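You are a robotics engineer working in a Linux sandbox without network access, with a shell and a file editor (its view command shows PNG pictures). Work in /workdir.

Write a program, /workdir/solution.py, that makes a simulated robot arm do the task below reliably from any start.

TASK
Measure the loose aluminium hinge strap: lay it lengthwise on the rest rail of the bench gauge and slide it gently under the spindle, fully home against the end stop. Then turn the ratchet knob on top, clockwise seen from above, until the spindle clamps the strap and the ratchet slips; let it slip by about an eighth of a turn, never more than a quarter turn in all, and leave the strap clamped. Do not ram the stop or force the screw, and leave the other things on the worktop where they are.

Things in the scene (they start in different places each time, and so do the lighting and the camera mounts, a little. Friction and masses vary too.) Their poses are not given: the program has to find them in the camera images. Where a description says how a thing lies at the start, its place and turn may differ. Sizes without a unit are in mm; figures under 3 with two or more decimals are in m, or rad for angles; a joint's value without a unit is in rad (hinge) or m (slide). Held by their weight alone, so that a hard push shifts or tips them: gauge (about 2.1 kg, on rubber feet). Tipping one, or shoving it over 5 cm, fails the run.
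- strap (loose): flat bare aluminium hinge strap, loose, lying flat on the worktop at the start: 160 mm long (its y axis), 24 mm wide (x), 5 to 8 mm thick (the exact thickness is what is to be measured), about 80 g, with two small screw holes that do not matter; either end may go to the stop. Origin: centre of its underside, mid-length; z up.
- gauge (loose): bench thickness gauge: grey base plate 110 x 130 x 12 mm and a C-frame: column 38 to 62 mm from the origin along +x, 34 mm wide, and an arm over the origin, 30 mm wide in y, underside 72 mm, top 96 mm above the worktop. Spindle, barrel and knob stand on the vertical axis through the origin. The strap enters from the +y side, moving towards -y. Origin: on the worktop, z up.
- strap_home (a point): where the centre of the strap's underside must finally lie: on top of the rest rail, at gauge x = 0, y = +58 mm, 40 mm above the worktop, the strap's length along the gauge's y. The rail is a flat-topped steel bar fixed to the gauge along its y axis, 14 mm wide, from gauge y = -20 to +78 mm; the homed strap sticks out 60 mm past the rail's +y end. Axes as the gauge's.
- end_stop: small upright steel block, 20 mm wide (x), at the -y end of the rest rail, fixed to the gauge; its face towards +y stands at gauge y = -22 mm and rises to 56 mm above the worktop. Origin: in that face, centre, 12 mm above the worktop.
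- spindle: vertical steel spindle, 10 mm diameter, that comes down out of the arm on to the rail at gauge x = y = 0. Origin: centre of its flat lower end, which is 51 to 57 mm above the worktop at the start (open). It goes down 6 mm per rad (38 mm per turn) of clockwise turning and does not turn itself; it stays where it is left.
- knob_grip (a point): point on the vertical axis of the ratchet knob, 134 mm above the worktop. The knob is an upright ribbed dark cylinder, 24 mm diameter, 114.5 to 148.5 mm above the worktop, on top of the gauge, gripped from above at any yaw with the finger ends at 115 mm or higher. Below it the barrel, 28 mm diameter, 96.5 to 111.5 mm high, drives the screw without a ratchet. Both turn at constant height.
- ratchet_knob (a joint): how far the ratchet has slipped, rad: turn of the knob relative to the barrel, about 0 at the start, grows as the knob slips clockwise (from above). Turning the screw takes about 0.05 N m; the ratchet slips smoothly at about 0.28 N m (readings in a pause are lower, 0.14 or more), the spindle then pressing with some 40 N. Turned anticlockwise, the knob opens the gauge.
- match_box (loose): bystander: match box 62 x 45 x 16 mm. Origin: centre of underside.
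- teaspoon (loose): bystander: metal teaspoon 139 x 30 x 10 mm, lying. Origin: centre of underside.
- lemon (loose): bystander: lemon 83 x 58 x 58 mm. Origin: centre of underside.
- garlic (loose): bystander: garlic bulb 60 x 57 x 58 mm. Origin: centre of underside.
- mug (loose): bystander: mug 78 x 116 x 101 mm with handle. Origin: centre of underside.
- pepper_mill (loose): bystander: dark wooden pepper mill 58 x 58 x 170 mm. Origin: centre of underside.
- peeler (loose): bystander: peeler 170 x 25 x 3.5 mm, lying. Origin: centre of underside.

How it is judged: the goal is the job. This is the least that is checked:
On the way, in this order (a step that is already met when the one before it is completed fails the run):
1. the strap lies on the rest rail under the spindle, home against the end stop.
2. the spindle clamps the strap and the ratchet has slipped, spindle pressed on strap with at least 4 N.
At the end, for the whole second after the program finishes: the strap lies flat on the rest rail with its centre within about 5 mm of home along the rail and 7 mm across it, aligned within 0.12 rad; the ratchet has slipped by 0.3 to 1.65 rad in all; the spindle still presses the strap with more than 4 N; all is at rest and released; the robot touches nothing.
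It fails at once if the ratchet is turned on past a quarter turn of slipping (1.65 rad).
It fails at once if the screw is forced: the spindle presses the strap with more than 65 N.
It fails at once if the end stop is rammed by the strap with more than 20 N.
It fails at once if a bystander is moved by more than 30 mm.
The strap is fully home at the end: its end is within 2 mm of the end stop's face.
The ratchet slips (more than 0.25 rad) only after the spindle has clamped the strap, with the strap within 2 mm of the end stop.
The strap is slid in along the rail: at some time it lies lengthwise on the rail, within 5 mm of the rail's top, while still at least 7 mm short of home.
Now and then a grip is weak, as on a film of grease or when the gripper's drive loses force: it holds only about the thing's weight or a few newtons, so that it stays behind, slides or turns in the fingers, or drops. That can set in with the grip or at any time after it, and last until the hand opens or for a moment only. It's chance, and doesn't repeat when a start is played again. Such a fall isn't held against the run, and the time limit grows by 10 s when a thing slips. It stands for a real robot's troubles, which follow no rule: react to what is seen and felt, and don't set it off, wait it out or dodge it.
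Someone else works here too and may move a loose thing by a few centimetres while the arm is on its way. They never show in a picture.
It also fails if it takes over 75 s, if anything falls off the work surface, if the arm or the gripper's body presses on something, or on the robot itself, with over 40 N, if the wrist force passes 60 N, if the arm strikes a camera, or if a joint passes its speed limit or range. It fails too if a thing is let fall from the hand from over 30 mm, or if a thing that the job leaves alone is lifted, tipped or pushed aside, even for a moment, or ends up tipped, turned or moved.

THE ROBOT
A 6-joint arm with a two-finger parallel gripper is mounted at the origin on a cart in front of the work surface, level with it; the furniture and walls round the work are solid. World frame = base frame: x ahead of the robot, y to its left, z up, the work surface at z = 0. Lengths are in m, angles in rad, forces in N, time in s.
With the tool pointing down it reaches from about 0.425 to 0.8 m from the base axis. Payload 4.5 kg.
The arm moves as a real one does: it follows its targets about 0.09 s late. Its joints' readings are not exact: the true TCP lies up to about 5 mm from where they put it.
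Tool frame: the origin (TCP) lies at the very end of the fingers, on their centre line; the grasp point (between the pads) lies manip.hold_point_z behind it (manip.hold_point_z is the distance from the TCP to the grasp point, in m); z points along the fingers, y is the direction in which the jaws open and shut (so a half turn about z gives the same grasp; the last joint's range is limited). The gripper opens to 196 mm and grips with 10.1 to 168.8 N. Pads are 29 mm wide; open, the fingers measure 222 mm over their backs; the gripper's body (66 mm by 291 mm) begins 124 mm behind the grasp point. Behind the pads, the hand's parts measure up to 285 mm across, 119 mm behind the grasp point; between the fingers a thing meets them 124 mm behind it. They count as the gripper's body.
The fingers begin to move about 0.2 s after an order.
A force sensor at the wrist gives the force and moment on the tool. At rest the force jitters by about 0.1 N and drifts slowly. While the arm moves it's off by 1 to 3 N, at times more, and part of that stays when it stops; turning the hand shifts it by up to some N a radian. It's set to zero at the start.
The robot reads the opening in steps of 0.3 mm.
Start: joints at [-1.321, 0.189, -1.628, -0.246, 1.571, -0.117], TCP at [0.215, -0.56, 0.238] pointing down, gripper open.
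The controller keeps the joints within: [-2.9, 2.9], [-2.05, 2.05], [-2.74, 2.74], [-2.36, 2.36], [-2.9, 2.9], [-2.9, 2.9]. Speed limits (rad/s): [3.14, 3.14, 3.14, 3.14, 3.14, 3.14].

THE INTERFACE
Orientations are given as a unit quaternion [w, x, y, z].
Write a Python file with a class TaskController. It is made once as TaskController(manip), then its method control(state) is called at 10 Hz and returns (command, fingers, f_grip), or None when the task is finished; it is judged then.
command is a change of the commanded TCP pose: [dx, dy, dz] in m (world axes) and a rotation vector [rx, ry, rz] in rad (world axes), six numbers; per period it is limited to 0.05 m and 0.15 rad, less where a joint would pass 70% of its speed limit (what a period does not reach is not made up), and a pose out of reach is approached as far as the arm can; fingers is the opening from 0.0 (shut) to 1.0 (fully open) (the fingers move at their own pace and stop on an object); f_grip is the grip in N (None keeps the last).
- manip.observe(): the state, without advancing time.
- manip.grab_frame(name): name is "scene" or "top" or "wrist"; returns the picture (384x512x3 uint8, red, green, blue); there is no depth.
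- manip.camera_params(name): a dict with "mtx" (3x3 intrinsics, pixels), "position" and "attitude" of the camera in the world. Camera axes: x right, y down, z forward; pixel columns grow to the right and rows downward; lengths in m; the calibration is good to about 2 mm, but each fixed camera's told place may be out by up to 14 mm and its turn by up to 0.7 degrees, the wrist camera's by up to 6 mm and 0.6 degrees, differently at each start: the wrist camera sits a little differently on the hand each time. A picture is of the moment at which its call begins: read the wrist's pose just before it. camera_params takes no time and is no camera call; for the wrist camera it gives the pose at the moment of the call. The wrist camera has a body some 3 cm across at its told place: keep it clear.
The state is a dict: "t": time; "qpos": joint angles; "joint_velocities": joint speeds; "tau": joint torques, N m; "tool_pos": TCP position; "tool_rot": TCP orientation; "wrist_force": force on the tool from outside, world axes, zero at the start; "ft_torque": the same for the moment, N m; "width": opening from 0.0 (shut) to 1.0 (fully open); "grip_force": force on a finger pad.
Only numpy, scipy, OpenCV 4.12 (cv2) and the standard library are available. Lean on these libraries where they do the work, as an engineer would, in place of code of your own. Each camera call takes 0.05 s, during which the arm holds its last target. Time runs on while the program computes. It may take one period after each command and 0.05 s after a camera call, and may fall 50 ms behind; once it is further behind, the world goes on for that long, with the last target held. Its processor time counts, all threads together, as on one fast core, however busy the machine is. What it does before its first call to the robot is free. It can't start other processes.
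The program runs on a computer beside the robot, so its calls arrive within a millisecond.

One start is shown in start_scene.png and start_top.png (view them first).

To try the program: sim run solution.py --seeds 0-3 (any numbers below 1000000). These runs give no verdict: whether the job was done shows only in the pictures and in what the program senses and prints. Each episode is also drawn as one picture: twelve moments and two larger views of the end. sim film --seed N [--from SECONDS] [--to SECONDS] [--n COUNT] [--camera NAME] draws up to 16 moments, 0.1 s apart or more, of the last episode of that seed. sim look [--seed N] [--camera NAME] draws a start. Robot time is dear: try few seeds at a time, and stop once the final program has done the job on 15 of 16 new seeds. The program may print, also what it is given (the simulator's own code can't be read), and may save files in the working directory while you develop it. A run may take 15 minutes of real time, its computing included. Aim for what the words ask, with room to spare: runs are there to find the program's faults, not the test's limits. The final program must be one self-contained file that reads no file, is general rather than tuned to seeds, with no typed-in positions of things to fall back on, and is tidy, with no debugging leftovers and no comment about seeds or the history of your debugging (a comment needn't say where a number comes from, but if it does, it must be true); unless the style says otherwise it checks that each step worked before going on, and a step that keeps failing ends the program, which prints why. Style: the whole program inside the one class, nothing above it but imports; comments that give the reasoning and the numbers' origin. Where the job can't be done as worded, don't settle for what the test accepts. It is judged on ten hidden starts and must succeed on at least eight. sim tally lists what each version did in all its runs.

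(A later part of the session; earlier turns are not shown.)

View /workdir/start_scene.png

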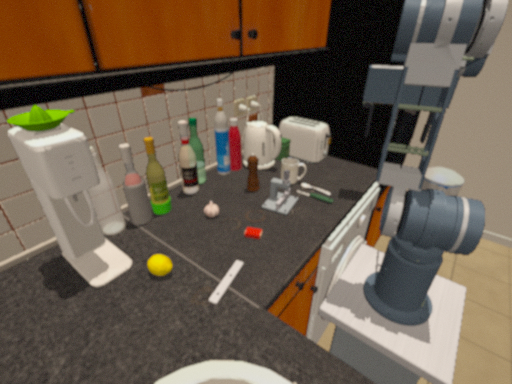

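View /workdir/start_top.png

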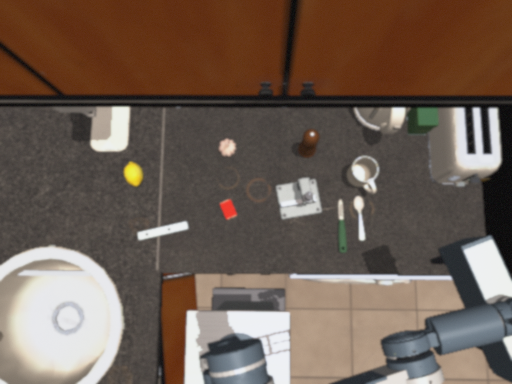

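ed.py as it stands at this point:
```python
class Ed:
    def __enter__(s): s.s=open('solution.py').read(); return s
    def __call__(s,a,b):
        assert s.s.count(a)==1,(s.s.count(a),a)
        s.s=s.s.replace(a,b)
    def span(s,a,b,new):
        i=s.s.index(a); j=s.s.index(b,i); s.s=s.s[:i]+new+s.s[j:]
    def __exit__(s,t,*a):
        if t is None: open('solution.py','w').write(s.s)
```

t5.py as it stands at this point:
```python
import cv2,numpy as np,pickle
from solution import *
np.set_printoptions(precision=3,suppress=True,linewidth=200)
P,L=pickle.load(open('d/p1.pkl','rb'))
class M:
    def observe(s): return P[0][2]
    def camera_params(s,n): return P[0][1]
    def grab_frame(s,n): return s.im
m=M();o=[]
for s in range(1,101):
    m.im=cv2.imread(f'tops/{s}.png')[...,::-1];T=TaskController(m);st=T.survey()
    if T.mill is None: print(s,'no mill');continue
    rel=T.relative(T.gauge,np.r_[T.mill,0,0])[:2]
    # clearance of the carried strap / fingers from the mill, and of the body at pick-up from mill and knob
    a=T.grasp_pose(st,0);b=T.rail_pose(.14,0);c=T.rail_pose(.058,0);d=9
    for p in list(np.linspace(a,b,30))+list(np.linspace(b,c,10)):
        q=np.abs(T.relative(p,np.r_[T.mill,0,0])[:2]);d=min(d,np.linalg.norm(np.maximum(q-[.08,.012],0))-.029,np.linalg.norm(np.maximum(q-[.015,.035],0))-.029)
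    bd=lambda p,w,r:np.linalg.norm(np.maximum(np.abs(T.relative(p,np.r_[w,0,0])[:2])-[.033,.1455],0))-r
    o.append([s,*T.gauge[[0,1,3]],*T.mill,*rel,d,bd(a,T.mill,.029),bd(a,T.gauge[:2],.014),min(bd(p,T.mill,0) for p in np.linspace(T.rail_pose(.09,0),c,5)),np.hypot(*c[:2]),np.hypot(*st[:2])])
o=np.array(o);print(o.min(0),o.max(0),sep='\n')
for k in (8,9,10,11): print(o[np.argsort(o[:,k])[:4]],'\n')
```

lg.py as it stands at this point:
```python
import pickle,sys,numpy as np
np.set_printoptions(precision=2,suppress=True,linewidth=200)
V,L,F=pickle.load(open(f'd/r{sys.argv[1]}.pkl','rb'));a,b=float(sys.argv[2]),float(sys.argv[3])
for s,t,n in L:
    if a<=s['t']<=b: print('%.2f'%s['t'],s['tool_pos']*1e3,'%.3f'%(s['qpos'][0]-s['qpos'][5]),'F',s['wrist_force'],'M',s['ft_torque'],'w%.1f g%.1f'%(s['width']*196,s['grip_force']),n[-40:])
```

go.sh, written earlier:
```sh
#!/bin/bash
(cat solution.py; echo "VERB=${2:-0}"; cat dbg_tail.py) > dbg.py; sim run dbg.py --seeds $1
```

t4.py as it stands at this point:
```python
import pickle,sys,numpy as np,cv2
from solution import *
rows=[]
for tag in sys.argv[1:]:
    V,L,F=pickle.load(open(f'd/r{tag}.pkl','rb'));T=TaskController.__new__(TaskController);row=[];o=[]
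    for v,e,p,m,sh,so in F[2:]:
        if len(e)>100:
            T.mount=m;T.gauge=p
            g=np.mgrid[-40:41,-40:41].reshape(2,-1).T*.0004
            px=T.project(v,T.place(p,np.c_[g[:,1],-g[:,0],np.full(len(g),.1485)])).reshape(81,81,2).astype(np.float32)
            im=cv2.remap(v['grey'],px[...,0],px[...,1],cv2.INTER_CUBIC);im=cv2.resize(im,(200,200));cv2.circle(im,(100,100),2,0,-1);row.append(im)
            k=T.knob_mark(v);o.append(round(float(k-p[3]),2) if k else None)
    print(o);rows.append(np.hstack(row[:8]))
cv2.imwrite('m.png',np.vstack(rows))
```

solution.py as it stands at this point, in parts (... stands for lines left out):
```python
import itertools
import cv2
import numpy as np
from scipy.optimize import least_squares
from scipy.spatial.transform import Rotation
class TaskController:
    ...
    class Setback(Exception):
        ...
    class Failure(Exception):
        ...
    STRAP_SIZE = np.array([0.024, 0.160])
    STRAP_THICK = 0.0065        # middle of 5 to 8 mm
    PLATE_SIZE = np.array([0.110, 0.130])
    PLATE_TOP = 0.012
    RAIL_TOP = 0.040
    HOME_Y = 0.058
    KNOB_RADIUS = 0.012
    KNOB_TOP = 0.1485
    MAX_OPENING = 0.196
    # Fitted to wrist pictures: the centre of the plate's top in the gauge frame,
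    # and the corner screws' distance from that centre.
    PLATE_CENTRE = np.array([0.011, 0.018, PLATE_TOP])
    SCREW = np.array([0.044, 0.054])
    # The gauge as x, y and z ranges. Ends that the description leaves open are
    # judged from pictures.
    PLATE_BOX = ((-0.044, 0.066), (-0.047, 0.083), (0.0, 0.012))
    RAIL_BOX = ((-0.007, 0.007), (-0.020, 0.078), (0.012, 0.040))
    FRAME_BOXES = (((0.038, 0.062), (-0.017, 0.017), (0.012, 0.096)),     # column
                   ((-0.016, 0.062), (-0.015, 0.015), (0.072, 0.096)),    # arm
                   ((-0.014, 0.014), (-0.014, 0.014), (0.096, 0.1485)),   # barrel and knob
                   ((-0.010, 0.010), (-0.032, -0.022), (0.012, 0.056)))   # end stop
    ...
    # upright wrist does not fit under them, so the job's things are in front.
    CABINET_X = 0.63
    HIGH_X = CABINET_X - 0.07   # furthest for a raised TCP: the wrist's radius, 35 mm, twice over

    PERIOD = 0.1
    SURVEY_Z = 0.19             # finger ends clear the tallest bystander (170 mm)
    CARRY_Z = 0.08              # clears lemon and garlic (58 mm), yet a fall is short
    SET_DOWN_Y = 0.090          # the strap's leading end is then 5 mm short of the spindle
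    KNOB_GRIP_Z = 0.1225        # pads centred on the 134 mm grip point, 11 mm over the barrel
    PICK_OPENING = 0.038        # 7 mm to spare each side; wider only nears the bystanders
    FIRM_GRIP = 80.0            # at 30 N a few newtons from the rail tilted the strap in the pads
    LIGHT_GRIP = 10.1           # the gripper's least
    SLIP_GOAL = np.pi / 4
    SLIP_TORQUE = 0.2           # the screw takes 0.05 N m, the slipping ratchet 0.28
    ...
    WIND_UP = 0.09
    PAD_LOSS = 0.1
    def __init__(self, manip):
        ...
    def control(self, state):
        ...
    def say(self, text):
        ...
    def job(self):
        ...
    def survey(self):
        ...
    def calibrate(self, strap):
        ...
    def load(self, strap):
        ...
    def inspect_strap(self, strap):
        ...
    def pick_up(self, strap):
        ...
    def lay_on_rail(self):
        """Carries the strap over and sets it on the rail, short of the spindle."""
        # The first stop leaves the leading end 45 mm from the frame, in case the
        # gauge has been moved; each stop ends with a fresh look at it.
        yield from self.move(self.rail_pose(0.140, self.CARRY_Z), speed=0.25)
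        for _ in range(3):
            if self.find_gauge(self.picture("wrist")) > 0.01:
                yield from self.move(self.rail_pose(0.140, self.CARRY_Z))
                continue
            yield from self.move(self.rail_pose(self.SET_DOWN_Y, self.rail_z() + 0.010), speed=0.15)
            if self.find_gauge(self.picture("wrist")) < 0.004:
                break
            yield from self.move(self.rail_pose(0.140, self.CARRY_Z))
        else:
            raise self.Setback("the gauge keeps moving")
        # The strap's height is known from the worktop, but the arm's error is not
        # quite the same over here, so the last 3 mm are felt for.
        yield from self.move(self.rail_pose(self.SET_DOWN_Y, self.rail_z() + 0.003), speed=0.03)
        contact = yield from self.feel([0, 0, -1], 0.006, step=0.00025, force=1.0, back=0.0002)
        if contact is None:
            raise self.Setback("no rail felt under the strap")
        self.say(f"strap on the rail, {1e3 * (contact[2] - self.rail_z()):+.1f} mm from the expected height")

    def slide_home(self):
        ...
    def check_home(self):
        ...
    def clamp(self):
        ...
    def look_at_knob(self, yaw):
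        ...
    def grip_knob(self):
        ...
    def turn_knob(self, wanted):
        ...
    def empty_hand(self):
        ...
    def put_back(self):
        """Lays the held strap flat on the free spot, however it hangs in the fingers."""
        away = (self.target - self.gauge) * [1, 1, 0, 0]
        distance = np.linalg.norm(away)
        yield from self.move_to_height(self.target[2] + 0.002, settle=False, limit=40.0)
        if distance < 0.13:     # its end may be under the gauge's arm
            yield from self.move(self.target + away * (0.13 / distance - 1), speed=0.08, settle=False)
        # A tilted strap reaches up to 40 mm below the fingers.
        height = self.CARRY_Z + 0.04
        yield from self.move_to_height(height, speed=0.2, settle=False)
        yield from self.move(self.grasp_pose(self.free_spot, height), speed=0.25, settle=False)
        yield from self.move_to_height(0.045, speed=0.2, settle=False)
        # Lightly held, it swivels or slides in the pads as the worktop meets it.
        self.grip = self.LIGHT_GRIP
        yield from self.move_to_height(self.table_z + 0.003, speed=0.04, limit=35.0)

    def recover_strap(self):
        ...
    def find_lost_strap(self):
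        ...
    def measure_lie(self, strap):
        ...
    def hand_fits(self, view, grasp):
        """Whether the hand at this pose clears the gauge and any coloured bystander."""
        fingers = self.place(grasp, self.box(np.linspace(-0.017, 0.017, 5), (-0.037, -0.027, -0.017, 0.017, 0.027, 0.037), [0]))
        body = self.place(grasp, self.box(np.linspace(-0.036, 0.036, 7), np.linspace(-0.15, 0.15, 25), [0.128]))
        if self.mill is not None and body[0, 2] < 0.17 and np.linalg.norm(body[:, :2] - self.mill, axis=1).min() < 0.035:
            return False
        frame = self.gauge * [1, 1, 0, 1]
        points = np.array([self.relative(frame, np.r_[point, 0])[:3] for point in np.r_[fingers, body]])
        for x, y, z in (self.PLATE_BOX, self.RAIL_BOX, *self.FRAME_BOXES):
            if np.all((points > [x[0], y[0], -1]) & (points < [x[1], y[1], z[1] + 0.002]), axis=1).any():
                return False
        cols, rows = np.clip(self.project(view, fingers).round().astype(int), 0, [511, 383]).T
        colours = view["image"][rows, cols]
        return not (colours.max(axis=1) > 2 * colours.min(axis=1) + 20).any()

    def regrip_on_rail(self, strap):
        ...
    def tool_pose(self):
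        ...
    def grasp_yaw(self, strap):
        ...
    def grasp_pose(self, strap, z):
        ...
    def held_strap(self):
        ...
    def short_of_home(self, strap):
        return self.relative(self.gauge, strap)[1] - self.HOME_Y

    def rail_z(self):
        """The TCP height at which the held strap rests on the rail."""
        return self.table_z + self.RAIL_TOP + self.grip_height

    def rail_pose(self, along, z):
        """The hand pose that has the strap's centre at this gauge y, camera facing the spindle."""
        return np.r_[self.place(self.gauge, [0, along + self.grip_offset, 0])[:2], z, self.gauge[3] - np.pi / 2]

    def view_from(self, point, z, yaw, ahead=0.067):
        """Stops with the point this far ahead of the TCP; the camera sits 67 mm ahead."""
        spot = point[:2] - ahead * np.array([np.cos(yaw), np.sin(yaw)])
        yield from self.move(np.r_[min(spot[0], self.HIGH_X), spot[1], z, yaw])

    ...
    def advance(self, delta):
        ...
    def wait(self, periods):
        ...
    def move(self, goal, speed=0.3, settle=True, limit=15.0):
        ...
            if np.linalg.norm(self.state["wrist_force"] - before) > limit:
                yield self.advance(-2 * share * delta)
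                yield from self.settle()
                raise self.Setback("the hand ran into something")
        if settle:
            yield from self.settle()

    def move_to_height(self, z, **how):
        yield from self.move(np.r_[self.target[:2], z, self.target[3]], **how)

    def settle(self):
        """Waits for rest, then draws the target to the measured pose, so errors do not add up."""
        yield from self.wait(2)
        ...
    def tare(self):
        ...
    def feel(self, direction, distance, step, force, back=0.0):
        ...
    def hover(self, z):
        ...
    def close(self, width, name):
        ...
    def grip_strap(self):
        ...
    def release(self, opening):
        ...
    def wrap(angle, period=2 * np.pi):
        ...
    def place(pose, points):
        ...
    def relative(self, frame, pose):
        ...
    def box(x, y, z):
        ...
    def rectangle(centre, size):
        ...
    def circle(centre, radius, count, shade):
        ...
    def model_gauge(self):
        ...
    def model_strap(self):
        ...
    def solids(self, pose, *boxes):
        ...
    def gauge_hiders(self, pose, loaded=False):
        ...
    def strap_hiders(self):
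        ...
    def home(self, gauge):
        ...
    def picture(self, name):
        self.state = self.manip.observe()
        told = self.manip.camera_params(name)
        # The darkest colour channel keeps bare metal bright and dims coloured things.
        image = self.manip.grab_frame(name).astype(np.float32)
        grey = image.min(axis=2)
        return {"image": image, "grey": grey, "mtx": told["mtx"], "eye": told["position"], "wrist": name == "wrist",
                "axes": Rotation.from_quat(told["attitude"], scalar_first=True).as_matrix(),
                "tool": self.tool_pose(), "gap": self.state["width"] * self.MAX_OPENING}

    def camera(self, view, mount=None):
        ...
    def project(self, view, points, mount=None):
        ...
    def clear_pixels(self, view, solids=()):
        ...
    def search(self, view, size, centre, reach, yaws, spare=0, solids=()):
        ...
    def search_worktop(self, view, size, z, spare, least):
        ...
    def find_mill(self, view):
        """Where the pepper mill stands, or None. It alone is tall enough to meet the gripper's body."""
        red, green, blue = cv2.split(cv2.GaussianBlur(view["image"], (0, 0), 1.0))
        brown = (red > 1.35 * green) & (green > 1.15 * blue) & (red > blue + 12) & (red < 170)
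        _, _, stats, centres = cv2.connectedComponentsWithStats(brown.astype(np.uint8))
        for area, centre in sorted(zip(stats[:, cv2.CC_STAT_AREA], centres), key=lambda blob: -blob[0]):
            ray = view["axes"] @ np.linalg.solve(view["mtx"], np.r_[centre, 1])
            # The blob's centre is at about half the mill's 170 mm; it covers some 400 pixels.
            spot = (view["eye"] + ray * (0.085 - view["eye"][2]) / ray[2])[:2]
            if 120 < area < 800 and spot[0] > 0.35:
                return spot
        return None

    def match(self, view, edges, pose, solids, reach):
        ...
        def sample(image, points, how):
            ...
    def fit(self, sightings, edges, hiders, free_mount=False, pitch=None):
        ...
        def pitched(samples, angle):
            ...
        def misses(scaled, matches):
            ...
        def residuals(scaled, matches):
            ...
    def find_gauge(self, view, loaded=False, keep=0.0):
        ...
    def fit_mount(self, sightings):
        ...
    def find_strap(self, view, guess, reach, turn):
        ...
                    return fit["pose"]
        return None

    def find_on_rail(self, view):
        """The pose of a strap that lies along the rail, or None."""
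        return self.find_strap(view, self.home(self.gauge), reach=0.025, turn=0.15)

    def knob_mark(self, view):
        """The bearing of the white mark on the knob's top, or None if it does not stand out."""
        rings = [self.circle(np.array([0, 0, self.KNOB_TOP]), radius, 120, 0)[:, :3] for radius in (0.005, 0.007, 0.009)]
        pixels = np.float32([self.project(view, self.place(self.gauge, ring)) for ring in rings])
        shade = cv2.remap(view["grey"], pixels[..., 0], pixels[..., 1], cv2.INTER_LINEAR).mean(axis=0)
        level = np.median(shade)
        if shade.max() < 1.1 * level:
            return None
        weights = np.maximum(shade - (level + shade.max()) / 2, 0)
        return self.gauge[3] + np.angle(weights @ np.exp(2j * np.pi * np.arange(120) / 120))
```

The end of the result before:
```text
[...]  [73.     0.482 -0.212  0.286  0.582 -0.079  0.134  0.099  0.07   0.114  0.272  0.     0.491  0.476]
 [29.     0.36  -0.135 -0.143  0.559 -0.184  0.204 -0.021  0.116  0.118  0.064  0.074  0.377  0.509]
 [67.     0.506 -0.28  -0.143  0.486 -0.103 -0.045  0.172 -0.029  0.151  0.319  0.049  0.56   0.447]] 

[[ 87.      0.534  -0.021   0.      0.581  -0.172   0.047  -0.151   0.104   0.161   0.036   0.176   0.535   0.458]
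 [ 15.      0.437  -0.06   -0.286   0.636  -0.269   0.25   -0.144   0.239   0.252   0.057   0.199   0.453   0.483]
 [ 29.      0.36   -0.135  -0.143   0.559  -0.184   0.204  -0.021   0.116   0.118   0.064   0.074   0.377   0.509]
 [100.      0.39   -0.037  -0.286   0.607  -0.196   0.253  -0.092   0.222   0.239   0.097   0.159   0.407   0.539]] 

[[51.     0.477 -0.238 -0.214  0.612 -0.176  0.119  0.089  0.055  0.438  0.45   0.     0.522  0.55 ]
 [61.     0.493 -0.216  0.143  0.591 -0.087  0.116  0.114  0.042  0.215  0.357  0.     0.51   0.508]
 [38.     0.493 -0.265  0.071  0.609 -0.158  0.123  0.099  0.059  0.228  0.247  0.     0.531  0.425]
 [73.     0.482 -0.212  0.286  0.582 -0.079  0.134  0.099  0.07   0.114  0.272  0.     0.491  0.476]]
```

```bash
cd /workdir; python3 -c "
import cv2,numpy as np
ims=[cv2.imread(f'tops/{i}.png')[100:280,130:400] for i in (67,48,61,54,71,87)]
ims=[cv2.resize(i,None,fx=2.2,fy=2.2) for i in ims]
cv2.imwrite('m.png',np.vstack([np.hstack(ims[i:i+3]) for i in (0,3)]))"
```

View /workdir/m.png

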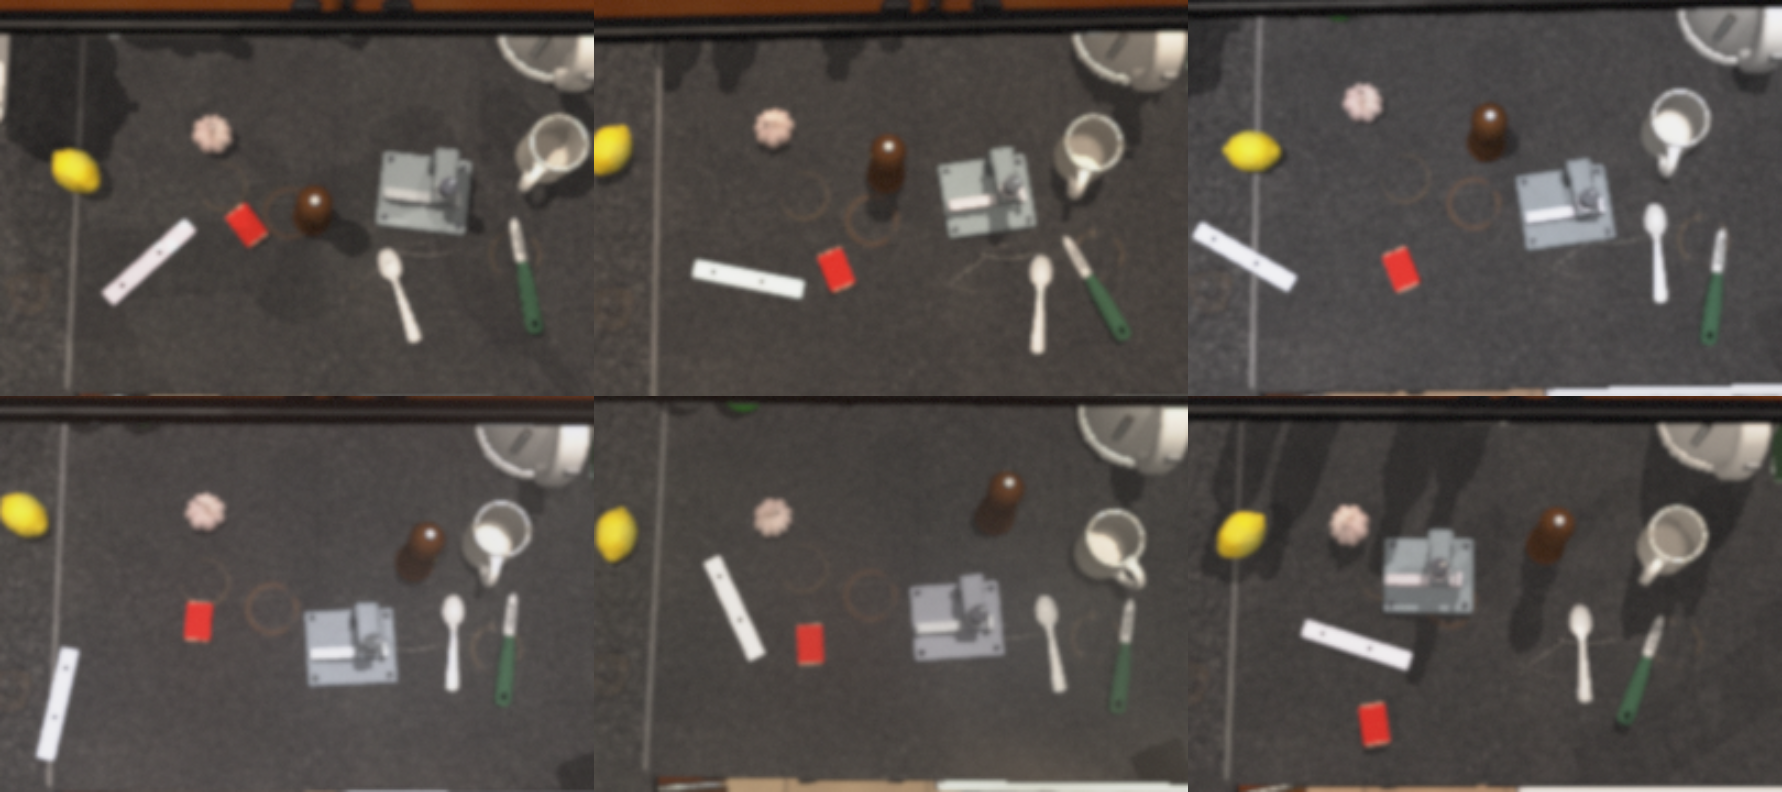

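```bash
cd /workdir; python3 - <<'E'
from ed import Ed
with Ed() as r:
    r("brown = (red > 1.35 * green) & (green > 1.15 * blue) & (red > blue + 12) & (red < 170)",
      "# Redder than the worktop, less red than the match box, darker than the lemon.\n        brown = (red > 1.25 * green) & (red < 2.8 * green) & (red > blue + 10) & (red < 170)")
    r.span('        # The first stop leaves','        # The strap\'s height is known','''        # Each stop ends with a fresh look at the gauge, in case it has been moved.
        for _ in range(3):
            yield from self.travel(self.waiting_pose(), speed=0.25)
            if self.find_gauge(self.picture("wrist")) > 0.01:
                continue
            yield from self.move(self.rail_pose(self.SET_DOWN_Y, self.rail_z() + 0.010), speed=0.15)
            if self.find_gauge(self.picture("wrist")) < 0.004:
                break
            yield from self.move(self.waiting_pose(), speed=0.15)
        else:
            raise self.Setback("the gauge keeps moving")
''')
    r('''    def rail_pose(self, along, z):''','''    def rail_pose(self, along, z, across=0.0):''')
    r('''        return np.r_[self.place(self.gauge, [0, along + self.grip_offset, 0])[:2], z, self.gauge[3] - np.pi / 2]
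''','''        spot = self.place(self.gauge, [across, along + self.grip_offset, 0])
        return np.r_[spot[:2], z, self.gauge[3] - np.pi / 2]

    def waiting_pose(self):
        """Before the rail, the strap's end 45 mm from the frame; to one side if the mill is there."""
        poses = [self.rail_pose(0.140, self.CARRY_Z, across) for across in (0.0, -0.03, 0.03)]
        return max(poses, key=lambda pose: min(self.mill_gap(pose), self.MILL_ROOM))

    def mill_gap(self, pose):
        """The room between the pepper mill and the fingers, or a strap in them, at this pose."""
        if self.mill is None or pose[2] > self.MILL_HEIGHT + 0.01:
            return np.inf
        offset = np.abs(self.relative(pose, np.r_[self.mill, 0, 0])[:2])
        outlines = [(0.015, 0.045)] + [self.STRAP_SIZE[::-1] / 2] * self.holding
        return min(np.linalg.norm(np.maximum(offset - half, 0)) for half in outlines) - self.MILL_RADIUS
''')
    r('''        yield from self.move(np.r_[min(spot[0], self.HIGH_X), spot[1], z, yaw])''','''        yield from self.travel(np.r_[min(spot[0], self.HIGH_X), spot[1], z, yaw])''')
    r('''    def move_to_height(self''','''    def travel(self, goal, **how):
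        """Like move(), but over the top of the pepper mill if the straight way is too near it."""
        if min(self.mill_gap(pose) for pose in np.linspace(self.target, goal, 30)) < self.MILL_ROOM:
            yield from self.move_to_height(self.SURVEY_Z, settle=False)
            yield from self.move(np.r_[goal[:2], self.SURVEY_Z, goal[3]], settle=False)
        yield from self.move(goal, **how)

    def move_to_height(self''')
    r("yield from self.move(self.grasp_pose(self.free_spot, height)","yield from self.travel(self.grasp_pose(self.free_spot, height)")
    r('''    MAX_OPENING = 0.196
''','''    MILL_RADIUS = 0.029
    MILL_HEIGHT = 0.170
    MAX_OPENING = 0.196
''')
    r('''    SET_DOWN_Y =''','''    MILL_ROOM = 0.02            # the top camera places the mill only roughly
    SET_DOWN_Y =''')
    r('''        if self.mill is not None and body[0, 2] < 0.17 and np.linalg.norm(body[:, :2] - self.mill, axis=1).min() < 0.035:
            return False
''','''        if self.mill is not None and body[0, 2] < self.MILL_HEIGHT:
            if np.linalg.norm(body[:, :2] - self.mill, axis=1).min() < self.MILL_RADIUS + 0.005:
                return False
''')
    r("at about half the mill's 170 mm; it","at about half the mill's height; it")
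    r("(0.085 - view","(self.MILL_HEIGHT / 2 - view")
E
python3 t5.py | head -9; ./go.sh 67,48,61 ; ./go.sh 5 1 hover
```

```text
[ 1.     0.353 -0.28  -0.286  0.486 -0.302 -0.045 -0.216 -0.029  0.108  0.036  0.     0.373  0.377]
[100.      0.538   0.037   0.286   0.765  -0.019   0.31    0.172   0.247   0.536   0.459   0.242   0.56    0.603]
[[67.     0.506 -0.28  -0.143  0.486 -0.103 -0.045  0.172 -0.029  0.151  0.319  0.049  0.56   0.447]
 [48.     0.508 -0.241  0.143  0.55  -0.078  0.064  0.156  0.     0.108  0.288  0.033  0.533  0.422]
 [ 3.     0.525 -0.254  0.071  0.602 -0.106  0.088  0.142  0.023  0.154  0.265  0.019  0.557  0.517]
 [61.     0.493 -0.216  0.143  0.593 -0.088  0.118  0.113  0.045  0.215  0.357  0.     0.51   0.508]] 

[[48.     0.508 -0.241  0.143  0.55  -0.078  0.064  0.156  0.     0.108  0.288  0.033  0.533  0.422]
 [73.     0.482 -0.212  0.286  0.584 -0.08   0.135  0.098  0.071  0.116  0.272  0.     0.491  0.476]
seed 67: ran (41.3 s, 0.6 s of it while the program computed)
  peaks (forces smoothed over 0.04 s; joint_speed as a share of its limit): {'wrist_N': 18.22, 'joint_speed': 0.43}
  printed:
       F 12.55 [-8.8076 -0.8057 15.9392] ['job', 'load', 'pick_up', 'feel']
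       grip 13.2 80.0 w22.6 ['load', 'pick_up']
    [20.6 s] strap on the rail, +0.0 mm from the expected height
    [26.1 s] end stop felt, -0.7 mm from where it was seen
    [28.1 s] strap seen +0.2 mm from home, +0.1 mm across, turned +0.002 rad
       grip 33.4 80.0 w23.0 ['clamp', 'grip_knob']
    [40.0 s] hand turned 2.79 rad; ratchet slip 0.78 rad by feel, 0.79 by the mark
    [40.0 s] done: the strap is home and clamped
    tag 18681
seed 48: ran (39.67 s, 0.57 s of it while the program computed)
  peaks (forces smoothed over 0.04 s; joint_speed as a share of its limit): {'wrist_N': 14.77, 'joint_speed': 0.42}; upsets: ['strap was moved 16 mm at 6.4 s']
  printed:
       F 12.1333 [-7.467  -1.1204 12.631 ] ['job', 'load', 'pick_up', 'feel']
       grip 12.8 80.0 w22.6 ['load', 'pick_up']
       grip 13.0 13.4 w23.6 ['load', 'pick_up']
       grip 20.2 80.0 w22.6 ['load', 'lay_on_rail']
    [20.3 s] strap on the rail, -0.7 mm from the expected height
    [25.6 s] end stop felt, -0.0 mm from where it was seen
    [27.6 s] strap seen -0.1 mm from home, +0.7 mm across, turned -0.002 rad
       grip 32.7 80.0 w23.0 ['clamp', 'grip_knob']
    [38.2 s] hand turned 2.13 rad; ratchet slip 0.78 rad by feel, 0.73 by the mark
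    [38.2 s] done: the strap is home and clamped
    tag 4213
seed 61: ran (41.05 s, 0.55 s of it while the program computed)
  peaks (forces smoothed over 0.04 s; joint_speed as a share of its limit): {'wrist_N': 14.11, 'joint_speed': 0.43}; upsets: ['strap was moved 24 mm at 7.8 s']
  printed:
       grip 14.4 80.0 w22.6 ['load', 'pick_up']
    [21.4 s] strap on the rail, +0.2 mm from the expected height
    [26.7 s] end stop felt, -0.1 mm from where it was seen
    [28.1 s] strap seen +0.6 mm from home, +0.3 mm across, turned -0.005 rad
       grip 33.2 80.0 w23.0 ['clamp', 'grip_knob']
    [39.6 s] hand turned 2.67 rad; ratchet slip 0.78 rad by feel, 0.71 by the mark
    [39.6 s] done: the strap is home and clamped
    tag 97695
seed 48 drawn, picture: /workdir/pics/film_18_48.png
seed 61 drawn, picture: /workdir/pics/film_18_61.png
seed 67 drawn, picture: /workdir/pics/film_18_67.png
3 run
seed 5: stopped at 62.43 s: the program stopped with an error, or used up its computing time (62.43 s, 0.73 s of it while the program computed)
  peaks (forces smoothed over 0.04 s; joint_speed as a share of its limit): {'wrist_N': 17.06, 'joint_speed': 0.42}
  printed:
    Traceback (most recent call last):
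      File "/workdir/dbg.py", line 1003, in control
        print('tag',tag); pickle.dump((s._views,s._log,s._fits),open(f'd/r{tag}.pkl','wb'))
                          ~~~~~~~~~~~^^^^^^^^^^^^^^^^^^^^^^^^^^^^^^^^^^^^^^^^^^^^^^^^^^^^^^
    OSError: [Errno 27] File too large
       fit t=2.6 gauge [ 0.5092 -0.1749 -0.0022 -0.1305]  0.90 0.24 p0.00
       fit t=5.4 gauge [ 0.5035 -0.1798 -0.0029 -0.1301]  0.92 0.21 p0.00
       fit t=5.4 gauge [ 0.5057 -0.1767 -0.0033 -0.1301] [-0.0016  0.0026 -0.0025 -0.0039  0.0006  0.    ] 0.94 0.21 p0.00
       fit t=7.3 strap [ 0.379   0.2556  0.0004 -0.185 ]  1.00 0.10 p0.00
       fit t=8.1 strap [ 0.3789  0.2555  0.0008 -0.1844]  1.00 0.10 p0.00
       F 11.4667 [-6.6821 -4.0365 14.7409] ['job', 'load', 'pick_up', 'feel']
       grip 12.2 80.0 w22.6 ['load', 'pick_up']
       fit t=13.4 strap [ 0.3791  0.2555  0.0812 -0.1855]  1.00 0.09 p0.00
       fit t=15.2 gauge [ 0.5056 -0.1774 -0.0014 -0.1288]  0.89 0.26 p0.00
       fit t=16.1 gauge [ 0.5059 -0.1771 -0.0025 -0.1301]  0.87 0.25 p0.00
       FAULT hover 16.8167
    [17.4 s] setback: the strap has slipped out of the fingers
       fit t=18.9 strap [ 0.545  -0.0888  0.0001 -3.2346]  0.00 1.00 p0.00
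       fit t=18.9 strap [ 0.5494 -0.0411  0.0001 -3.2331]  0.00 1.00 p0.00
       fit t=18.9 strap [ 0.5451 -0.0902  0.0001 -3.227 ]  0.00 1.00 p0.00
       fit t=18.9 strap [ 0.5401 -0.0971  0.0375 -0.1234]  0.00 1.00 p0.00
       fit t=18.9 strap [ 0.5398 -0.0989  0.0375 -0.1286]  0.00 1.00 p0.00
       fit t=18.9 strap [ 0.5357 -0.1301  0.0375 -0.1303]  0.00 1.00 p0.00
       fit t=19.9 strap [ 0.5489 -0.0533  0.0001 -3.2626]  1.00 0.08 p0.00
       fit t=21.3 strap [ 0.5483 -0.053   0.0061 -3.2728]  1.00 0.07 p0.10
       fit t=21.3 strap [ 0.5483 -0.053   0.0062 -3.273 ]  1.00 0.07 p0.10
       fit t=21.3 strap [ 0.5482 -0.053   0.0065 -3.2734]  1.00 0.07 p0.10
       fit t=21.3 strap [ 0.5469 -0.0631  0.0079 -3.2699]  0.00 1.00 p0.08
       fit t=21.3 strap [ 0.5482 -0.0531  0.0062 -3.2719]  1.00 0.07 p0.09
       fit t=21.3 strap [ 0.5483 -0.0531  0.0061 -3.2723]  1.00 0.07 p0.10
       fit t=21.3 strap [ 0.5483 -0.0529  0.0062 -3.2736]  1.00 0.07 p0.11
       fit t=21.3 strap [ 0.5482 -0.0528  0.0064 -3.2744]  1.00 0.07 p0.11
       fit t=21.3 strap [ 0.5482 -0.0527  0.0067 -3.2755]  1.00 0.08 p0.12
    [21.3 s] strap found 9 mm above the worktop, sloping +0.10 rad
       grip 27.4 80.0 w23.3 ['load', 'recover_strap']
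       grip 27.6 13.0 w24.0 ['load', 'recover_strap']
       grip 27.7 11.4 w24.0 ['load', 'recover_strap']
       fit t=33.9 strap [ 0.3789  0.2556  0.0012 -0.1877]  1.00 0.13 p0.00
       fit t=34.7 strap [ 0.3789  0.2556  0.0016 -0.1868]  1.00 0.09 p0.00
       grip 37.4 80.0 w22.6 ['load', 'pick_up']
       fit t=38.5 strap [ 0.3791  0.2556  0.0813 -0.1876]  1.00 0.09 p0.00
       fit t=40.3 gauge [ 0.5055 -0.1773 -0.0018 -0.1308]  0.89 0.25 p0.00
       fit t=41.2 gauge [ 0.5059 -0.177  -0.0028 -0.131 ]  0.85 0.24 p0.00
    [43.6 s] strap on the rail, -0.0 mm from the expected height
    [48.8 s] end stop felt, +0.1 mm from where it was seen
       fit t=50.2 gauge [ 0.5052 -0.1769 -0.0015 -0.1302]  0.92 0.14 p0.00
       fit t=50.2 strap [ 0.513  -0.1196  0.0387 -0.1298]  1.00 0.09 p0.00
    [50.2 s] strap seen -0.1 mm from home, +0.2 mm across, turned +0.000 rad
       fit t=53.2 gauge [ 0.5059 -0.1768 -0.0013 -0.1303]  0.93 0.27 p0.00
       fit t=53.9 gauge [ 0.5055 -0.1771 -0.0006 -0.13  ]  0.78 0.17 p0.00
       grip 55.7 80.0 w23.0 ['clamp', 'grip_knob']
       fit t=62.4 gauge [ 0.5058 -0.1764 -0.0016 -0.1323]  0.95 0.20 p0.00
    [62.4 s] hand turned 2.85 rad; ratchet slip 0.78 rad by feel, 0.76 by the mark
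    [62.4 s] done: the strap is home and clamped
    tag 84948
seed 5 drawn, picture: /workdir/pics/film_19_5.png
1 run
```

```bash
cd /workdir; rm d/r84948.pkl; python3 - <<'E'
from ed import Ed
with Ed() as r:
    r('if 120 < area < 800 and spot[0] > 0.35:','if 120 < area < 800 and 0.35 < spot[0] < self.CABINET_X + 0.07:')
    r('''        image = self.manip.grab_frame(name).astype(np.float32)
        grey = image.min(axis=2)
''','''        image = self.manip.grab_frame(name).astype(np.float32)
        grey = image.min(axis=2)    # the darkest channel keeps bare metal bright and dims coloured things
''')
    r("        # The darkest colour channel keeps bare metal bright and dims coloured things.\n","")
s=open('dbg_tail.py').read()
s=s.replace("print('tag',tag);","print('tag',tag); [v.pop('image') for v in s._views];").replace(">14:",">19:")
open('dbg_tail.py','w').write(s)
E
python3 t5.py | head -4; ./go.sh 10 0 lift; ./go.sh 12 0 pre; ./go.sh 13 0 carry; ./go.sh 8 0 slide
```

View /workdir/pics/film_18_67.png

```text
[ 1.     0.353 -0.28  -0.286  0.486 -0.302 -0.045 -0.216 -0.029  0.108  0.036  0.     0.373  0.377]
[100.      0.538   0.037   0.286   0.669  -0.078   0.258   0.172   0.247   0.536   0.459   0.242   0.56    0.603]
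[[67.     0.506 -0.28  -0.143  0.486 -0.103 -0.045  0.172 -0.029  0.151  0.319  0.049  0.56   0.447]
 [48.     0.508 -0.241  0.143  0.55  -0.078  0.064  0.156  0.     0.108  0.288  0.033  0.533  0.422]
seed 10: ran (46.25 s, 1.55 s of it while the program computed)
  peaks (forces smoothed over 0.04 s; joint_speed as a share of its limit): {'wrist_N': 17.61, 'joint_speed': 0.43}
  printed:
       grip 12.2 80.0 w22.6 ['load', 'pick_up']
       FAULT lift 12.3333
    [12.9 s] setback: the strap has slipped out of the fingers
    [16.1 s] strap found 1 mm above the worktop, sloping +0.01 rad
       grip 21.0 80.0 w22.6 ['load', 'pick_up']
    [26.8 s] strap on the rail, +0.0 mm from the expected height
    [31.9 s] end stop felt, +0.3 mm from where it was seen
    [33.2 s] strap seen +0.6 mm from home, -0.0 mm across, turned +0.002 rad
       grip 38.8 80.0 w23.0 ['clamp', 'grip_knob']
    [44.8 s] hand turned 2.43 rad; ratchet slip 0.78 rad by feel, 0.82 by the mark
    [44.8 s] done: the strap is home and clamped
    tag 98166
seed 10 drawn, picture: /workdir/pics/film_20_10.png
1 run
seed 12: ran (68.93 s, 1.12 s of it while the program computed)
  peaks (forces smoothed over 0.04 s; joint_speed as a share of its limit): {'wrist_N': 14.13, 'joint_speed': 0.43}
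  printed:
       grip 13.5 80.0 w23.0 ['load', 'pick_up']
       FAULT pre 16.1833
    [16.8 s] setback: the strap has slipped out of the fingers
    [20.8 s] strap found 8 mm above the worktop, sloping -0.09 rad
       grip 26.5 80.0 w23.3 ['load', 'recover_strap']
       grip 29.9 10.1 w24.0 ['load', 'recover_strap']
       grip 36.2 80.0 w22.6 ['load', 'pick_up']
    [42.2 s] strap on the rail, +0.3 mm from the expected height
    [47.4 s] end stop felt, +0.4 mm from where it was seen
    [48.8 s] strap seen +0.9 mm from home, +0.0 mm across, turned -0.001 rad
       grip 54.4 80.0 w23.0 ['clamp', 'grip_knob']
    [59.7 s] hand turned 2.01 rad; ratchet slip 0.78 rad by feel, 0.00 by the mark
    [59.7 s] setback: the fingers slid on the knob
       grip 64.5 80.0 w23.0 ['clamp', 'grip_knob']
    [67.6 s] hand turned 0.72 rad; ratchet slip 0.51 rad by feel, 0.00 by the mark
    [67.6 s] done: the strap is home and clamped
    tag 85323
seed 12 drawn, picture: /workdir/pics/film_21_12.png
1 run
seed 13: ran (55.36 s, 0.91 s of it while the program computed)
  peaks (forces smoothed over 0.04 s; joint_speed as a share of its limit): {'wrist_N': 19.28, 'joint_speed': 0.48}; upsets: ['strap was moved 32 mm at 6.2 s']
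  printed:
       grip 12.7 80.0 w22.6 ['load', 'pick_up']
       FAULT carry 14.5833
    [15.2 s] setback: the strap has slipped out of the fingers
    [18.3 s] strap found 2 mm above the worktop, sloping +0.02 rad
       F 22.45 [-8.6411 -1.0589 17.6   ] ['job', 'load', 'pick_up', 'feel']
       grip 23.1 80.0 w22.6 ['load', 'pick_up']
    [28.6 s] strap on the rail, -0.1 mm from the expected height
    [33.8 s] end stop felt, +0.5 mm from where it was seen
    [35.1 s] strap seen +1.3 mm from home, +0.3 mm across, turned -0.000 rad
       grip 40.7 80.0 w23.0 ['clamp', 'grip_knob']
    [46.0 s] hand turned 2.01 rad; ratchet slip 0.78 rad by feel, 0.00 by the mark
    [46.0 s] setback: the fingers slid on the knob
       grip 50.8 80.0 w23.0 ['clamp', 'grip_knob']
    [53.9 s] hand turned 0.72 rad; ratchet slip 0.51 rad by feel, 0.00 by the mark
    [53.9 s] done: the strap is home and clamped
    tag 8590
seed 13 drawn, picture: /workdir/pics/film_22_13.png
1 run
seed 8: ran (58.78 s, 1.78 s of it while the program computed)
  peaks (forces smoothed over 0.04 s; joint_speed as a share of its limit): {'wrist_N': 15.84, 'joint_speed': 0.42}; upsets: ['strap was moved 16 mm at 6.3 s']
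  printed:
       grip 11.9 80.0 w22.6 ['load', 'pick_up']
    [17.8 s] strap on the rail, -0.1 mm from the expected height
       FAULT slide 19.875
    [23.8 s] setback: no end stop felt, so the strap may have slid in the fingers
    [27.5 s] strap found 41 mm above the worktop, sloping -0.03 rad
       grip 30.8 80.0 w23.0 ['load', 'regrip_on_rail']
       grip 31.0 13.3 w23.6 ['load', 'slide_home']
       grip 31.1 11.7 w23.6 ['load', 'slide_home']
    [35.0 s] setback: no end stop felt, so the strap may have slid in the fingers
    [39.0 s] strap found 41 mm above the worktop, sloping -0.00 rad
       grip 42.5 80.0 w23.0 ['load', 'regrip_on_rail']
    [44.1 s] end stop felt, +0.3 mm from where it was seen
    [45.5 s] strap seen +0.3 mm from home, +0.6 mm across, turned -0.002 rad
       grip 50.8 80.0 w23.0 ['clamp', 'grip_knob']
    [57.4 s] hand turned 2.79 rad; ratchet slip 0.78 rad by feel, 0.68 by the mark
    [57.4 s] done: the strap is home and clamped
    tag 83643
seed 8 drawn, picture: /workdir/pics/film_23_8.png
1 run
```

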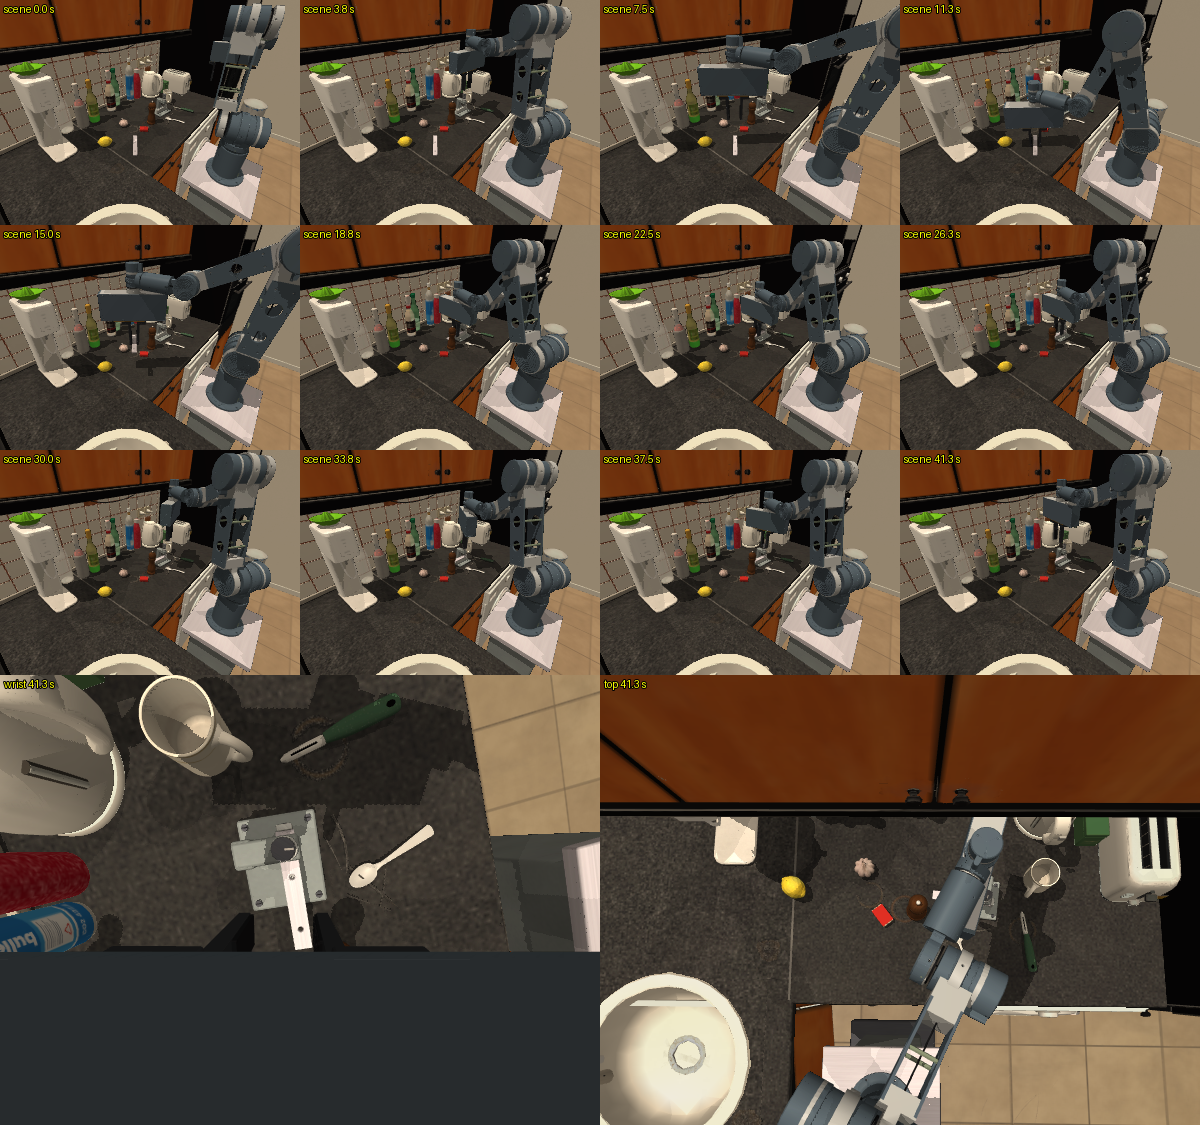

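```bash
cd /workdir; sed -i 's/row\[:8\]/row[-6:]/; s/print(o)/print(o[-6:])/' t4.py; python3 t4.py 85323 8590 2>/dev/null; python3 lg.py 8590 40.5 45 | awk 'NR%2'
```

View /workdir/m.png

```text
[-0.54, -1.51, 2.93, 2.2, 3.13, 2.41]
[0.84, -1.56, 2.87, 3.12, -3.09, 0.76]
40.50 [ 452.55 -103.15  121.31] 1.174 F [ 0.75 -0.09 -0.07] M [0.   0.   0.02] w49.9 g0.0 clamp/grip_knob/close/wait
40.70 [ 452.48 -103.1   121.26] 1.174 F [-2.92  1.31  4.57] M [0.41 1.13 0.04] w23.0 g80.0 clamp/grip_knob/close/wait
40.90 [ 452.49 -103.1   121.27] 1.155 F [-2.71  0.92  4.76] M [0.39 1.17 0.08] w23.0 g80.0 clamp/turn_knob
41.10 [ 452.46 -103.11  121.24] 1.042 F [-3.98  1.99  4.65] M [0.52 1.49 0.07] w23.0 g80.0 clamp/turn_knob
41.30 [ 452.36 -103.06  121.24] 0.922 F [-3.77  0.9   4.35] M [0.33 1.09 0.07] w23.0 g80.0 clamp/turn_knob
41.50 [ 452.21 -103.01  121.31] 0.803 F [-0.63 -0.38  0.39] M [0.01 0.26 0.07] w23.0 g80.0 clamp/turn_knob
41.70 [ 452.18 -102.98  121.29] 0.683 F [-1.5   0.73  0.95] M [0.11 0.42 0.06] w23.0 g80.0 clamp/turn_knob
41.90 [ 452.13 -102.98  121.28] 0.563 F [-1.28  1.5   2.15] M [0.19 0.48 0.05] w23.0 g80.0 clamp/turn_knob
42.10 [ 452.09 -102.96  121.28] 0.443 F [-0.93  1.32  1.48] M [0.28 0.46 0.06] w23.0 g80.0 clamp/turn_knob
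42.30 [ 452.06 -102.91  121.28] 0.323 F [-0.9   1.68  1.97] M [0.43 0.52 0.06] w23.0 g80.0 clamp/turn_knob
42.50 [ 452.03 -102.91  121.29] 0.203 F [-0.72  1.87  2.26] M [0.57 0.5  0.12] w23.0 g80.0 clamp/turn_knob
42.70 [ 451.98 -102.87  121.3 ] 0.083 F [-1.27  2.95  2.14] M [0.72 0.45 0.28] w23.0 g80.0 clamp/turn_knob
42.90 [ 451.95 -102.84  121.3 ] -0.037 F [-0.49  2.85  1.29] M [0.69 0.34 0.28] w23.0 g80.0 clamp/turn_knob
43.10 [ 451.93 -102.78  121.31] -0.157 F [-0.82  2.96  1.1 ] M [0.58 0.36 0.28] w23.0 g80.0 clamp/turn_knob
43.30 [ 451.93 -102.7   121.31] -0.277 F [-0.46  2.37  0.96] M [0.56 0.4  0.28] w23.0 g80.0 clamp/turn_knob
43.50 [ 451.91 -102.65  121.29] -0.397 F [-0.31  1.97  0.56] M [0.58 0.41 0.27] w23.0 g80.0 clamp/turn_knob
43.70 [ 451.92 -102.6   121.3 ] -0.517 F [-1.    2.97  0.63] M [0.62 0.43 0.29] w23.0 g80.0 clamp/turn_knob
43.90 [ 451.9  -102.54  121.3 ] -0.637 F [-0.44  2.24  1.44] M [0.57 0.34 0.28] w23.0 g80.0 clamp/turn_knob
44.10 [ 451.9  -102.47  121.28] -0.757 F [0.02 2.16 1.38] M [0.63 0.27 0.28] w23.0 g80.0 clamp/turn_knob
44.30 [ 451.86 -102.43  121.31] -0.828 F [ 0.86  2.55 -0.49] M [ 0.62 -0.08  0.28] w23.0 g80.0 clamp/turn_knob/wait
44.50 [ 451.69 -102.33  121.41] -0.832 F [ 4.68  0.79 -6.88] M [ 0.19 -1.16  0.29] w23.0 g80.0 clamp/release/wait
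44.70 [ 451.68 -102.4   121.79] -0.833 F [ 0.14 -0.1  -0.34] M [-0.02  0.02 -0.  ] w36.4 g0.0 clamp/release/wait
44.90 [ 451.29 -102.23  123.74] -0.833 F [-0.03 -0.29 -1.59] M [ 0.03  0.01 -0.01] w49.9 g0.0 clamp/move_to_height/move
```

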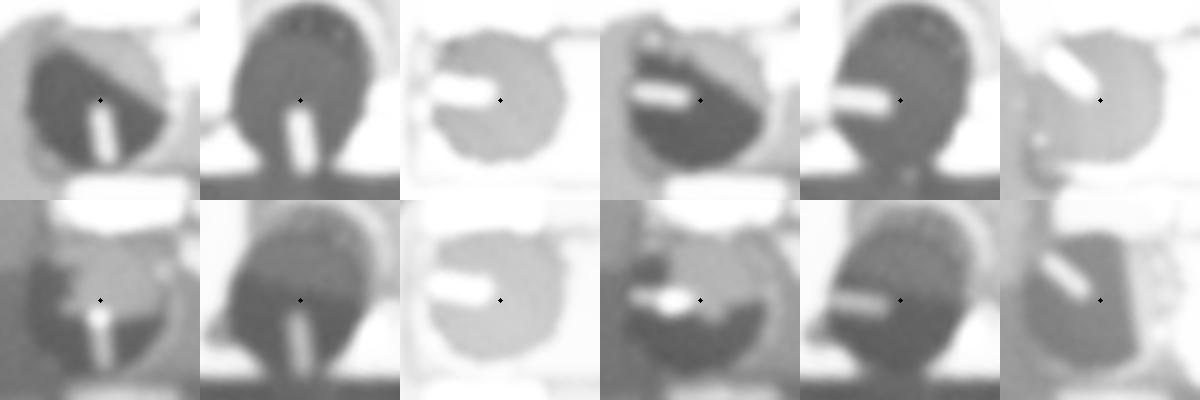

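```bash
cd /workdir; python3 - <<'E'
from ed import Ed
with Ed() as r:
    i=r.s.index('    def knob_mark')
    r.s=r.s[:i]+'''    def knob_mark(self, view):
        """The bearing of the white radial mark on the knob's top, or None if it is in doubt."""
        bearings = np.linspace(-np.pi, np.pi, 120, endpoint=False)
        # Per bearing, three lines: along the radius, and 2.7 mm to either side of it.
        lines = self.box(np.linspace(0.004, 0.009, 6), (-0.0027, 0, 0.0027), [self.KNOB_TOP])
        pixels = np.float32([self.project(view, self.place(np.r_[self.gauge[:3], bearing], lines))
                             for bearing in bearings])
        shade = np.log(cv2.remap(view["grey"], pixels[..., 0], pixels[..., 1], cv2.INTER_LINEAR) + 8)
        left, middle, right = shade.reshape(len(bearings), -1, 3).T
        # The mark is brighter than both its flanks, which a shadow's edge is not.
        ridge = (middle - np.maximum(left, right)).mean(axis=0)
        best = bearings[ridge.argmax()]
        rival = ridge[np.abs(self.wrap(bearings - best)) > 0.5].max()
        return best if ridge.max() > max(0.06, 2 * rival) else None
'''
E
sed -i 's/print(o\[-6:\])/print(tag,o)/; s/rows.append.*//; /imwrite/d; s/round(float(k-p\[3\]),2)/round(float(T.wrap(k-p[3])),2)/' t4.py; python3 t4.py $(ls d | grep '^r' | tr -dc '0-9\n')
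```

```text
11789 [-1.15, -1.21, -1.05, -1.15, -1.21, -1.1, -1.27, -2.98]
15183 [-1.22, -1.22, -1.12, -1.17, -1.22, -1.17, -1.22, -3.05]
18681 [-0.67, -0.56, -0.66, -0.56, -0.61, -0.56, -0.72, 3.0]
3494 [-1.41, -1.26, -1.26, -1.21, -1.26, -1.42, -1.41, -3.14]
4185 [-1.17, -0.91, -0.96, -0.91, -0.96, -0.96, -0.96, -0.96]
4213 [-1.37, -1.22, None, -1.17, -1.22, -1.32, -1.37, 2.97]
8015 [-1.28, -1.28, -1.23, -1.22, -1.28, -1.28, -1.33, -3.11]
81503 [-1.5, -1.39, -1.39, -1.39, -1.45, -1.55, -1.61, 3.11]
83643 [-0.64, -0.59, -0.7, -0.59, -0.64, -0.59, -0.69, 3.13]
85323 [-1.48, -1.38, -1.59, -1.48, -1.33, -1.43, -1.43, -1.48, 2.92, 3.02, 3.13, 2.39]
8590 [-1.59, -1.33, -1.43, -1.27, -1.38, -1.53, -1.58, 2.87, 3.13, -3.1, 2.5]
87614 [-0.64, -0.48, -0.59, -0.54, -0.54, -0.59, -0.69, -3.05]
89190 [-1.19, -1.19, -1.34, -1.19, -1.24, -1.19, -1.29, -3.07]
90681 [-1.34, -1.18, -1.23, -1.18, -1.23, -1.28, -1.39, 3.11]
97470 [-0.9, -0.7, -0.8, -0.7, -0.75, -0.85, -0.96, 3.13]
97695 [-0.7, -0.65, -0.7, -0.65, -0.7, -0.75, -0.86, 3.02]
98166 [-1.05, -0.84, -0.84, -0.84, -0.84, -1.0, -1.05, 2.93]
```

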